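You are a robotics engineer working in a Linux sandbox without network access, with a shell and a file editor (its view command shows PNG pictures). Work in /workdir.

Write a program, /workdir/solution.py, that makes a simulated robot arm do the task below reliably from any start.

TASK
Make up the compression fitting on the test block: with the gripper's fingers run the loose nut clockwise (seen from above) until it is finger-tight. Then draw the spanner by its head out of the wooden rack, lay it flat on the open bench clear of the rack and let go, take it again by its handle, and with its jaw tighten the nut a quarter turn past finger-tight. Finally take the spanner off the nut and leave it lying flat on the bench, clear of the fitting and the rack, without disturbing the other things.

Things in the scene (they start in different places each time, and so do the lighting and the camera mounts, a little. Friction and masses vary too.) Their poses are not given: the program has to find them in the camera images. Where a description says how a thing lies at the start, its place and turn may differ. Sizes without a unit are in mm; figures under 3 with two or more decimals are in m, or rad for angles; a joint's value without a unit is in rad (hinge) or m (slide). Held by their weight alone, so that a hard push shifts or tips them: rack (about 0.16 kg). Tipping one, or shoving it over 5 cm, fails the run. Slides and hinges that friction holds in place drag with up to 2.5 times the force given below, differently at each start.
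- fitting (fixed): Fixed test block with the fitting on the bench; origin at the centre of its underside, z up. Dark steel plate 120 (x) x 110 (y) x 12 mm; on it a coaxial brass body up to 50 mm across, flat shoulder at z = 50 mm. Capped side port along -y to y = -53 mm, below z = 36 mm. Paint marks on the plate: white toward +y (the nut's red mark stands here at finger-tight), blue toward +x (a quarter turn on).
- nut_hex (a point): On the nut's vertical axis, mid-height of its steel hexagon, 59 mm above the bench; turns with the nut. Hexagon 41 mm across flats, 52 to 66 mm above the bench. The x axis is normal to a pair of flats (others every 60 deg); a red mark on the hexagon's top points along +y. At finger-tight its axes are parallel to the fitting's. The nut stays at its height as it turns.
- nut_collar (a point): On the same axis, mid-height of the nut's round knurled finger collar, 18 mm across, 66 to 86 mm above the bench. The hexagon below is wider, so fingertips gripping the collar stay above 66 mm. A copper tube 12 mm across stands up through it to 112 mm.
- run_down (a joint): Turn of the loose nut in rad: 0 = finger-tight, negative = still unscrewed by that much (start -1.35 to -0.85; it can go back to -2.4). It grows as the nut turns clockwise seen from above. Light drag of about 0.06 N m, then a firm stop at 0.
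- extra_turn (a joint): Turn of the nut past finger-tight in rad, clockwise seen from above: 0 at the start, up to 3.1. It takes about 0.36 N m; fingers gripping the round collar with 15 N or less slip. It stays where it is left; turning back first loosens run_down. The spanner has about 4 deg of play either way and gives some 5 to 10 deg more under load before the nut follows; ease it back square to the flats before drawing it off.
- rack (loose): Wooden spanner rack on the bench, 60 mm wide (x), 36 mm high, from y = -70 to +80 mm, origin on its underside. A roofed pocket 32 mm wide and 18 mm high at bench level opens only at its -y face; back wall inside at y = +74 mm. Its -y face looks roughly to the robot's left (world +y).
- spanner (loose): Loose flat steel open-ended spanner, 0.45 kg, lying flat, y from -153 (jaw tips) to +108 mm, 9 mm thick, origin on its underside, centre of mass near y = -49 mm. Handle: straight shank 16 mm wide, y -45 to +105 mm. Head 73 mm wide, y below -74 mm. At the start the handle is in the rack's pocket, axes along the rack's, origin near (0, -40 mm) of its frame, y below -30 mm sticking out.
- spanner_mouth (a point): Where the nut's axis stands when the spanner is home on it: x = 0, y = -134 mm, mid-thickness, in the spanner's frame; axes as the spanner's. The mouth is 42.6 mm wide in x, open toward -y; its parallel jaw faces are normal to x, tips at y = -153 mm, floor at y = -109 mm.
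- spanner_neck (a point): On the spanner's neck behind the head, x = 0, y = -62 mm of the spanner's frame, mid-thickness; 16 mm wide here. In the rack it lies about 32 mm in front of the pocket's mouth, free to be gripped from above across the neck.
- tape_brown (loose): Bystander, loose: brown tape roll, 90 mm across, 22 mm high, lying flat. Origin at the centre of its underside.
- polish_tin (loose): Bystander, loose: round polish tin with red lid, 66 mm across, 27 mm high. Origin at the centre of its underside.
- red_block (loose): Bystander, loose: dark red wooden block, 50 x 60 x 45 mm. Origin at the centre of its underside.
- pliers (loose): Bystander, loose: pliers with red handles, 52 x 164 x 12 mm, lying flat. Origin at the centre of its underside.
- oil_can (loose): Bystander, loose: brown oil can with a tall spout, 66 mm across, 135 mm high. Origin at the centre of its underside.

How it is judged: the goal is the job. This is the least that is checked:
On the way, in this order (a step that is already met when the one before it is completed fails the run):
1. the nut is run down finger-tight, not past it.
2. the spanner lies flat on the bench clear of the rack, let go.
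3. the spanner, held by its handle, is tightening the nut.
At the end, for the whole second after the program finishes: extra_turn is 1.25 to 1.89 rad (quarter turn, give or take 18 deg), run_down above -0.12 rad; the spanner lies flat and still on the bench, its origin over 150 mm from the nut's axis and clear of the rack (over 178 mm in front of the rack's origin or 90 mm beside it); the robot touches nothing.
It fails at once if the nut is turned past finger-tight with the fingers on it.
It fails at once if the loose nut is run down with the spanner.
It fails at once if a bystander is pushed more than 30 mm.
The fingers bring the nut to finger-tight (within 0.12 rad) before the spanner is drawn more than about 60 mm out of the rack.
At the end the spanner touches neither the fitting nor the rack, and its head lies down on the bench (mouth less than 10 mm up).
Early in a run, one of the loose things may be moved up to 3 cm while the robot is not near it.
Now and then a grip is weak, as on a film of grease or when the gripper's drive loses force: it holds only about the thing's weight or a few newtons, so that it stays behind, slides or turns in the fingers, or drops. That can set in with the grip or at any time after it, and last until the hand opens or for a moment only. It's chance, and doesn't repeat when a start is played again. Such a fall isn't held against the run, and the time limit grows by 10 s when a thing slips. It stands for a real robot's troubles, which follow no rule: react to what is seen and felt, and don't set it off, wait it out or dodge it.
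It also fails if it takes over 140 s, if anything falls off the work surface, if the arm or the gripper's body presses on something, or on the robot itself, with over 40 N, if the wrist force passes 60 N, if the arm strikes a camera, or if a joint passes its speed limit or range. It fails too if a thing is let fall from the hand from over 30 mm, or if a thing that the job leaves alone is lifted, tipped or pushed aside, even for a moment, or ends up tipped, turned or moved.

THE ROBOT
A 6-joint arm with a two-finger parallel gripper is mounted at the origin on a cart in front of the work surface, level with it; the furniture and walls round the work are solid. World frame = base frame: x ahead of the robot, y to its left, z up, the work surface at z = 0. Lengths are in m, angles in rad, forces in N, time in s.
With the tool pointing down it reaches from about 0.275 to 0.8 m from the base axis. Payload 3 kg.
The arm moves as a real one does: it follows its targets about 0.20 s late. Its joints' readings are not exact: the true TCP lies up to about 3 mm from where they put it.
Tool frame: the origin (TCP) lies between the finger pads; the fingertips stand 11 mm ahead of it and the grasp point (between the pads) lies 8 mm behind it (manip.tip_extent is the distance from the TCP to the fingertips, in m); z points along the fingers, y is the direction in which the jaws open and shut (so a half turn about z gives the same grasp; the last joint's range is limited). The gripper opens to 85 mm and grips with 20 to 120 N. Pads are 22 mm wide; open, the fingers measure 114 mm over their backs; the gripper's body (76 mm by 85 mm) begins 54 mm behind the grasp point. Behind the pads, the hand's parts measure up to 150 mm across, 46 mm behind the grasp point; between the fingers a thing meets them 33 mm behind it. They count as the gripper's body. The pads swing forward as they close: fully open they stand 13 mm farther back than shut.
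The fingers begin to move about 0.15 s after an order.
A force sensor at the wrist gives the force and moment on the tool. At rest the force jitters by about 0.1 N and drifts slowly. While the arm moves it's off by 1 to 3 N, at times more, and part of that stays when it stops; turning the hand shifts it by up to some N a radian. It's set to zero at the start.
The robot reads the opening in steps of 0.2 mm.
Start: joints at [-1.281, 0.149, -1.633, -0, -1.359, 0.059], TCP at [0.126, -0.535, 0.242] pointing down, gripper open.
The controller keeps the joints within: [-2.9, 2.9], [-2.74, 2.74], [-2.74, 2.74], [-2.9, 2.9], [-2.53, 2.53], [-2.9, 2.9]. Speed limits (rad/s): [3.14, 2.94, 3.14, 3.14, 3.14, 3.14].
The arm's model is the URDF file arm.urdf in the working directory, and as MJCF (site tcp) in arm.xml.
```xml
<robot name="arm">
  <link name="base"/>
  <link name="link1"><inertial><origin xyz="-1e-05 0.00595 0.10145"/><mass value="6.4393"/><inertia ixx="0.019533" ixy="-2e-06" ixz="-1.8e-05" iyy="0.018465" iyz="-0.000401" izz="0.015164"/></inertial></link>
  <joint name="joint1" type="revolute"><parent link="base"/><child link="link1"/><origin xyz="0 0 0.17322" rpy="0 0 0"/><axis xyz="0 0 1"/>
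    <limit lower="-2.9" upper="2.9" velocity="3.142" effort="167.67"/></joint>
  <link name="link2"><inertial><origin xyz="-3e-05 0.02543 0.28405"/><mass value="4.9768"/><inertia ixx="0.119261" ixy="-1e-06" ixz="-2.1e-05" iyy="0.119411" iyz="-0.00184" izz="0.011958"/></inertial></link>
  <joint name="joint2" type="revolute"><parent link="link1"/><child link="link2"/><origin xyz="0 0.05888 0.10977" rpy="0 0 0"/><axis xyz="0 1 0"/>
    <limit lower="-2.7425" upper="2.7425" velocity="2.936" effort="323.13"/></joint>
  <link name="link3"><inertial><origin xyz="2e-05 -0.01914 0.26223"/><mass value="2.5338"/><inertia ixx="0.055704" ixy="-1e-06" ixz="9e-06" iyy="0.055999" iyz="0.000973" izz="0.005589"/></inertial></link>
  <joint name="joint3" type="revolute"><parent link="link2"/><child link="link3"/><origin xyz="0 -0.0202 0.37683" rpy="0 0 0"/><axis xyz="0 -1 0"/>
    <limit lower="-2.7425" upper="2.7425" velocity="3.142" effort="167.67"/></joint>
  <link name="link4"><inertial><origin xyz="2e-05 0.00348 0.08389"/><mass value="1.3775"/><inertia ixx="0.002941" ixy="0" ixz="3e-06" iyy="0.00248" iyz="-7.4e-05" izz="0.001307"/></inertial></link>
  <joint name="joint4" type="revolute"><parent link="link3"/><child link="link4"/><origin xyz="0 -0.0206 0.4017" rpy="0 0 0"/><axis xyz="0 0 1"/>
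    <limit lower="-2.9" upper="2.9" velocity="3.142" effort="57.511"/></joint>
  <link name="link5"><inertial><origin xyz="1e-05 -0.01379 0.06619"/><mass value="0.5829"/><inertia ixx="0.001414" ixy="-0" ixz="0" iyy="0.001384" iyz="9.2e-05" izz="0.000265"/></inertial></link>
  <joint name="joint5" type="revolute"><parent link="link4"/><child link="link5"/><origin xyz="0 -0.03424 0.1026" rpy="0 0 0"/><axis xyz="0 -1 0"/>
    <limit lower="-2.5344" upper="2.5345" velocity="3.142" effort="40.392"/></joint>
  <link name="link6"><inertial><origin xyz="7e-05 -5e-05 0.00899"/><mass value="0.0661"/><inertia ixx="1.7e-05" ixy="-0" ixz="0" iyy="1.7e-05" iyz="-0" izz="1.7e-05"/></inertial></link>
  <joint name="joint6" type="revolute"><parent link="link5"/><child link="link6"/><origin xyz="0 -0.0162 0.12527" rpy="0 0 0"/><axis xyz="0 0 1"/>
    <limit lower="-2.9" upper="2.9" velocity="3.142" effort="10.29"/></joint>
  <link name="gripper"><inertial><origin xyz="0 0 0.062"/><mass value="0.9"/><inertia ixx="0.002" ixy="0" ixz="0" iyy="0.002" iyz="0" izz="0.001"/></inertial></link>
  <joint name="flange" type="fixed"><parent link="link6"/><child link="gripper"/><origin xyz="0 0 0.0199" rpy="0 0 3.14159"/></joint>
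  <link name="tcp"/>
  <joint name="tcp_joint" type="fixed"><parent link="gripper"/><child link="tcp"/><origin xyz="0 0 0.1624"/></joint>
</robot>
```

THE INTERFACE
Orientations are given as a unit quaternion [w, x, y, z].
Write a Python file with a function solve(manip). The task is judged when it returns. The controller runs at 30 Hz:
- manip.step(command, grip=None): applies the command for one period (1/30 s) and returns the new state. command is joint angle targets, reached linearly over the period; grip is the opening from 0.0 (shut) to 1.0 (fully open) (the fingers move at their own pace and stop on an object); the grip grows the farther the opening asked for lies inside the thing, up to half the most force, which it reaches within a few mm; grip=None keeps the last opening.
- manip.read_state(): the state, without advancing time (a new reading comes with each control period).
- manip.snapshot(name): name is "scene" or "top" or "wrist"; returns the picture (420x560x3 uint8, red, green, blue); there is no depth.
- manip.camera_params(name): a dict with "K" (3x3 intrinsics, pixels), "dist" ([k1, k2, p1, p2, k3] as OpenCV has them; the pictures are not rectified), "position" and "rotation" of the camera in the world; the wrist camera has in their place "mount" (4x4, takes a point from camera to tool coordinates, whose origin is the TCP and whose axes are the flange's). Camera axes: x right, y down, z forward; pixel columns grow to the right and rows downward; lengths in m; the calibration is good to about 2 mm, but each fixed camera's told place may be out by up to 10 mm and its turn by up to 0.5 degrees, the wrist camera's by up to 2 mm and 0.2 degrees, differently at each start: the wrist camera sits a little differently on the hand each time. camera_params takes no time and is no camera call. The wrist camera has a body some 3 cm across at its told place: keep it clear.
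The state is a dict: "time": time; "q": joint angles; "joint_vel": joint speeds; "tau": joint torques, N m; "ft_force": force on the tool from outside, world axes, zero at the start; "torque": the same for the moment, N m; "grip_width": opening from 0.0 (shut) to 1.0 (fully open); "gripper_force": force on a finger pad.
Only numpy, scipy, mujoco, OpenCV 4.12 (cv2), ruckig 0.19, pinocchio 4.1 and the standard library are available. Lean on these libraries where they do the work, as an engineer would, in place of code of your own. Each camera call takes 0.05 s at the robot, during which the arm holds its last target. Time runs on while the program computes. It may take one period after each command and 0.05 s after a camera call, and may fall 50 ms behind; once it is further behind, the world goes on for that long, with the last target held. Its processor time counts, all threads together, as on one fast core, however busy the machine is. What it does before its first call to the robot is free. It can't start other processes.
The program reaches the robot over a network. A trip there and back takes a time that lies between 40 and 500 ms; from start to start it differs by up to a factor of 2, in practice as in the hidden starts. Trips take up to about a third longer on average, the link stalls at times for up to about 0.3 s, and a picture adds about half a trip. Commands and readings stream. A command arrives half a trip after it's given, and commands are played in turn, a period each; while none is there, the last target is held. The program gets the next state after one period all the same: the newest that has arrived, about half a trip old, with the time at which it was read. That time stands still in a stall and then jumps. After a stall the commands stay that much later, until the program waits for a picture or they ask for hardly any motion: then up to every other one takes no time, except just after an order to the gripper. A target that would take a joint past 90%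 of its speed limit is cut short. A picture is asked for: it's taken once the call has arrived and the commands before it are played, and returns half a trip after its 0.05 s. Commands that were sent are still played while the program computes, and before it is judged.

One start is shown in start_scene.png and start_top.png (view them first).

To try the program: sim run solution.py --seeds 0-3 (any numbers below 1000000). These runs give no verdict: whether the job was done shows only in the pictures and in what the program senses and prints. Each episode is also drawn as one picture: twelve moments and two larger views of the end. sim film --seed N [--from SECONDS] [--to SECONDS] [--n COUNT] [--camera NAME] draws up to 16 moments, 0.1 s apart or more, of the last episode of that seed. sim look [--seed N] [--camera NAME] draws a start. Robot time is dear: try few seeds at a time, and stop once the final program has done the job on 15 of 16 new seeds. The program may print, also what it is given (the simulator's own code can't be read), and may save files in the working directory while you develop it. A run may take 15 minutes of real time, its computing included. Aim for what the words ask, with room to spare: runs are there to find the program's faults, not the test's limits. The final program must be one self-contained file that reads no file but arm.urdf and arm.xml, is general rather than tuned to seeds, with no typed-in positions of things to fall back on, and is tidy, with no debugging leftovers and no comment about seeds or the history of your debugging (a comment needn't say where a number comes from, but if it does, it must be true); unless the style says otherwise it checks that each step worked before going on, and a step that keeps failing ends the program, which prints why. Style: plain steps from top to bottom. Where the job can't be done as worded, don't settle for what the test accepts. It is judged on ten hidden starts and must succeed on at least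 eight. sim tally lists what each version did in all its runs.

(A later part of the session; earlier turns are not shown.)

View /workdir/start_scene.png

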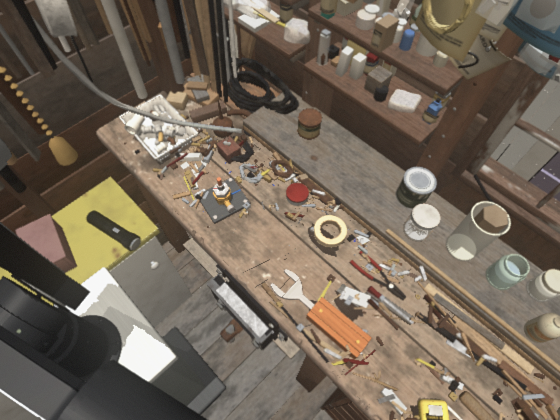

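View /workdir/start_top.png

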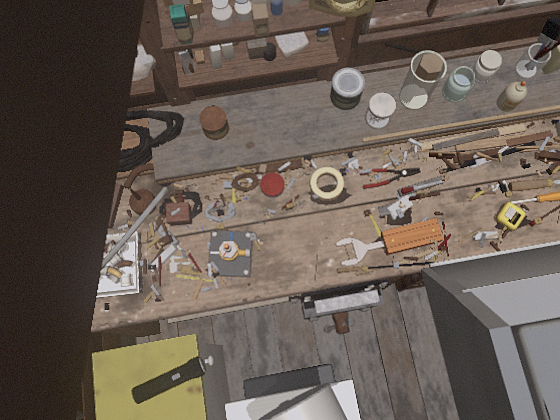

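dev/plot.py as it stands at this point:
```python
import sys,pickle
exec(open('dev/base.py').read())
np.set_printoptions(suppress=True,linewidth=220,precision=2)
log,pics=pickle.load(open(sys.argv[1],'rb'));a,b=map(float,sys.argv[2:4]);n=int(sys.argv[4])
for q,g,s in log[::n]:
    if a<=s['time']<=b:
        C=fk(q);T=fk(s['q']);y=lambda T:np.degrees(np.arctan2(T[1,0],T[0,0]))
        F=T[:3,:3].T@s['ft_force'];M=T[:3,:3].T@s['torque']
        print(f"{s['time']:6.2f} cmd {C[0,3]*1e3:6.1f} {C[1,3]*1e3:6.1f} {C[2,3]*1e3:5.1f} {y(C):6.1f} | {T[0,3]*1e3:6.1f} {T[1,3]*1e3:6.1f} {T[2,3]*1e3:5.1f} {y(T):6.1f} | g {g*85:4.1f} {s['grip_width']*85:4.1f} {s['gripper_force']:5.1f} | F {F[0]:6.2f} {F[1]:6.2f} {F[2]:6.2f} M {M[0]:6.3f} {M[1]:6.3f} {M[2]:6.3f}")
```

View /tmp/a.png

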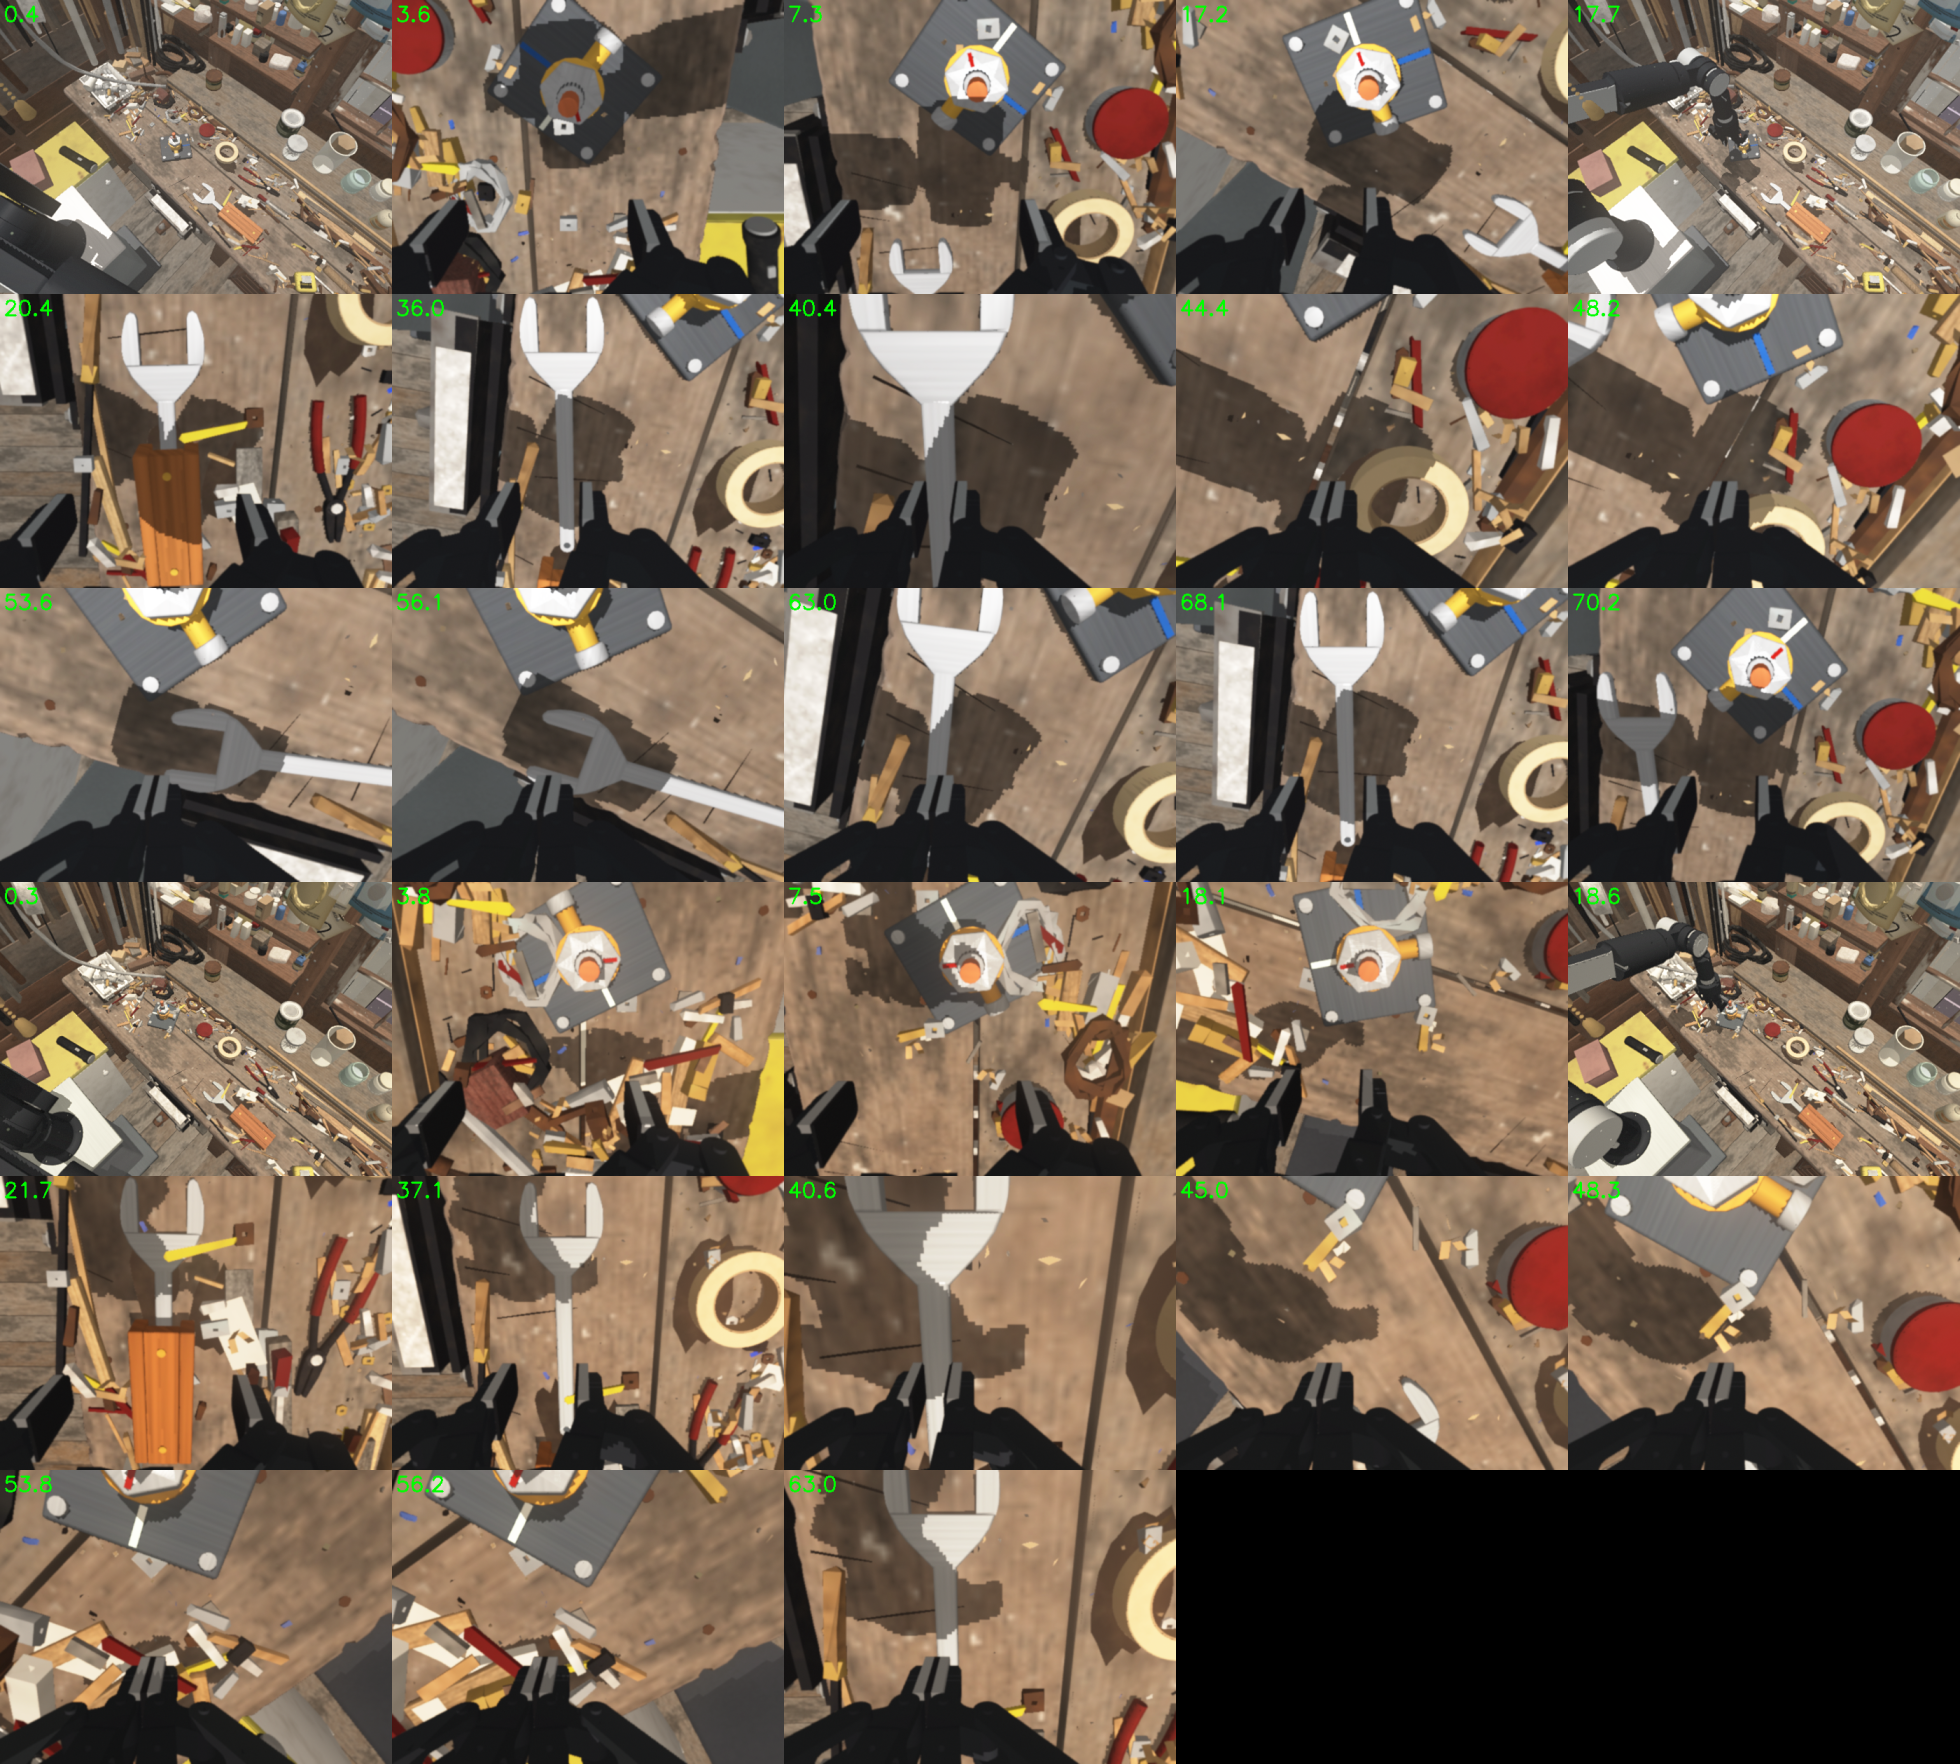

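```bash
cd /workdir; python dev/plot.py dev/d/r_19975330.pkl 41.2 42.4 1; sim film --seed 1 --from 41.2 --to 42.7 --n 12 --camera wrist
```

```text
 41.23 cmd  488.1 -230.0  60.6   88.7 |  488.3 -230.2  12.7   88.7 | g  0.0 13.7  60.7 | F   4.98  -2.81 -18.49 M  0.137  0.259 -0.059
 41.25 cmd  488.1 -230.0  63.0   88.7 |  488.3 -230.2  12.7   88.7 | g  0.0 13.7  59.6 | F   4.10  -1.35  -9.59 M -0.125  0.063 -0.069
 41.28 cmd  488.1 -230.0  64.9   88.7 |  487.9 -230.1  12.9   88.7 | g  0.0 13.7  58.6 | F   4.28  -2.60   5.24 M  0.085  0.043 -0.024
 41.32 cmd  488.1 -230.0  66.2   88.7 |  487.3 -229.8  13.9   88.7 | g  0.0 13.7  58.6 | F   3.72  -1.45   5.04 M -0.104 -0.089 -0.024
 41.34 cmd  488.1 -230.0  67.0   88.7 |  486.6 -229.5  15.1   88.7 | g  0.0 13.7  58.6 | F   3.61  -1.93   5.85 M  0.022 -0.161 -0.065
 41.34 cmd  488.1 -230.0  67.3   88.7 |  486.6 -229.5  15.1   88.7 | g  0.0 13.7  58.6 | F   3.61  -1.93   5.85 M  0.022 -0.161 -0.065
 41.38 cmd  488.1 -230.0  67.4   88.7 |  485.6 -229.1  17.4   88.7 | g  0.0 13.7  58.6 | F   3.84  -2.55   5.24 M  0.055 -0.155 -0.063
 41.41 cmd  488.1 -230.0  67.4   88.7 |  484.8 -228.8  20.4   88.7 | g  0.0 13.7  58.6 | F   3.69  -2.54   4.71 M  0.012 -0.097 -0.059
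 41.44 cmd  488.1 -230.0  67.4   88.7 |  484.2 -228.6  23.9   88.7 | g  0.0 13.7  58.6 | F   3.64  -2.46   4.55 M  0.026 -0.101 -0.052
 41.46 cmd  488.1 -229.8  67.4   88.7 |  484.0 -228.5  25.8   88.7 | g  0.0 13.7  58.6 | F   3.36  -2.17   3.98 M -0.004 -0.138 -0.055
 41.46 cmd  488.1 -229.4  67.4   88.6 |  484.0 -228.5  25.8   88.7 | g  0.0 13.7  58.6 | F   3.36  -2.17   3.98 M -0.004 -0.138 -0.055
 41.58 cmd  487.9 -228.5  67.4   88.4 |  484.2 -228.6  40.6   88.7 | g  0.0 13.7  58.6 | F   3.10  -2.62   4.34 M  0.033 -0.124 -0.052
 41.60 cmd  487.7 -227.2  67.4   88.2 |  484.7 -228.8  43.9   88.7 | g  0.0 13.7  58.6 | F   3.49  -2.17   4.55 M  0.028 -0.123 -0.055
 41.63 cmd  487.5 -225.3  67.4   87.9 |  485.6 -229.2  48.0   88.7 | g  0.0 13.7  58.7 | F   3.39  -2.21   4.83 M  0.006 -0.108 -0.055
 41.67 cmd  487.2 -222.8  67.4   87.4 |  486.5 -229.5  51.6   88.7 | g  0.0 13.7  58.7 | F   4.21  -2.23   4.60 M -0.018 -0.118 -0.059
 41.70 cmd  486.8 -219.9  67.4   86.9 |  487.2 -229.8  54.5   88.7 | g  0.0 13.7  58.7 | F   4.01  -2.17   4.12 M -0.032 -0.135 -0.054
 41.73 cmd  486.4 -216.5  67.4   86.4 |  487.6 -230.0  56.9   88.7 | g  0.0 13.7  58.7 | F   3.91  -2.18   4.17 M -0.037 -0.130 -0.041
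 41.77 cmd  485.9 -212.9  67.4   85.7 |  487.7 -230.0  58.9   88.7 | g  0.0 13.7  58.7 | F   3.74  -1.96   4.36 M -0.011 -0.119 -0.052
 41.80 cmd  485.5 -209.1  67.4   85.1 |  487.7 -230.0  60.6   88.7 | g  0.0 13.7  58.7 | F   3.64  -2.27   4.37 M  0.007 -0.121 -0.050
 41.83 cmd  485.1 -205.3  67.4   84.4 |  487.7 -230.0  62.0   88.7 | g  0.0 13.7  58.7 | F   3.70  -2.23   4.68 M  0.022 -0.125 -0.057
 41.87 cmd  484.8 -201.5  67.4   83.8 |  487.7 -230.0  63.2   88.7 | g  0.0 13.7  58.7 | F   3.39  -2.24   4.47 M  0.019 -0.126 -0.054
 41.90 cmd  484.4 -197.6  67.4   83.1 |  487.7 -230.0  64.2   88.7 | g  0.0 13.7  58.7 | F   3.82  -2.21   4.57 M  0.016 -0.117 -0.052
 41.95 cmd  484.1 -193.8  67.4   82.5 |  487.8 -230.0  65.3   88.7 | g  0.0 13.7  58.7 | F   3.76  -2.20   4.54 M  0.007 -0.120 -0.057
 41.98 cmd  483.8 -190.0  67.4   81.8 |  487.8 -230.0  65.7   88.7 | g  0.0 13.7  58.7 | F   3.80  -2.00   4.63 M -0.001 -0.124 -0.050
 42.02 cmd  483.6 -186.1  67.4   81.2 |  487.7 -230.0  66.1   88.7 | g  0.0 13.7  58.6 | F   3.99  -2.50   5.01 M  0.027 -0.112 -0.062
 42.04 cmd  483.3 -182.3  67.4   80.5 |  487.7 -230.0  66.5   88.7 | g  0.0 13.7  57.8 | F   4.05  -1.97   3.43 M -0.032  0.026 -0.052
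 42.08 cmd  483.1 -178.4  67.4   79.9 |  487.8 -230.0  67.0   88.5 | g  0.0 13.7  50.0 | F   3.67  -2.78   3.10 M  0.053  0.046 -0.081
 42.11 cmd  482.9 -174.6  67.4   79.2 |  488.1 -230.1  67.7   88.2 | g  0.0 11.0   0.0 | F   3.73  -2.92   0.57 M  0.043  0.035 -0.048
 42.14 cmd  482.8 -170.7  67.4   78.6 |  488.5 -230.2  68.7   87.8 | g  0.0  5.6   0.0 | F   3.01  -3.08  -0.10 M  0.048 -0.030 -0.054
 42.17 cmd  482.7 -166.8  67.4   77.9 |  489.0 -229.8  69.6   87.5 | g  0.0  1.8   0.0 | F   2.73  -2.05  -0.74 M -0.013 -0.037 -0.059
 42.20 cmd  482.6 -163.0  67.4   77.3 |  489.4 -228.5  70.4   87.1 | g  0.0  0.2   0.0 | F   2.64  -2.00  -0.66 M -0.008 -0.029 -0.049
 42.23 cmd  482.5 -159.1  67.4   76.6 |  489.3 -226.3  70.9   86.6 | g  0.0  0.0   0.0 | F   2.82  -2.01  -0.68 M  0.005 -0.008 -0.056
 42.27 cmd  482.4 -155.2  67.4   76.0 |  488.8 -223.5  71.0   86.2 | g  0.0  0.0   0.0 | F   3.18  -1.74  -0.70 M  0.011  0.004 -0.061
 42.31 cmd  482.4 -151.3  67.4   75.3 |  487.9 -219.6  70.9   85.6 | g  0.0  0.0   0.0 | F   3.22  -1.28  -1.09 M  0.011  0.009 -0.056
 42.34 cmd  482.4 -147.4  67.4   74.7 |  487.3 -216.1  70.8   85.0 | g  0.0  0.0   0.0 | F   3.48  -1.82  -0.40 M  0.015  0.015 -0.056
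 42.38 cmd  482.4 -143.5  67.4   74.0 |  486.6 -212.6  70.8   84.4 | g  0.0  0.0   0.0 | F   3.53  -2.25  -0.35 M  0.014  0.018 -0.055
 42.40 cmd  482.5 -139.6  67.4   73.4 |  486.1 -209.9  70.7   84.0 | g  0.0  0.0   0.0 | F   2.95  -2.47  -0.43 M  0.013  0.020 -0.055
picture: /workdir/pics/part_0_1.png
```

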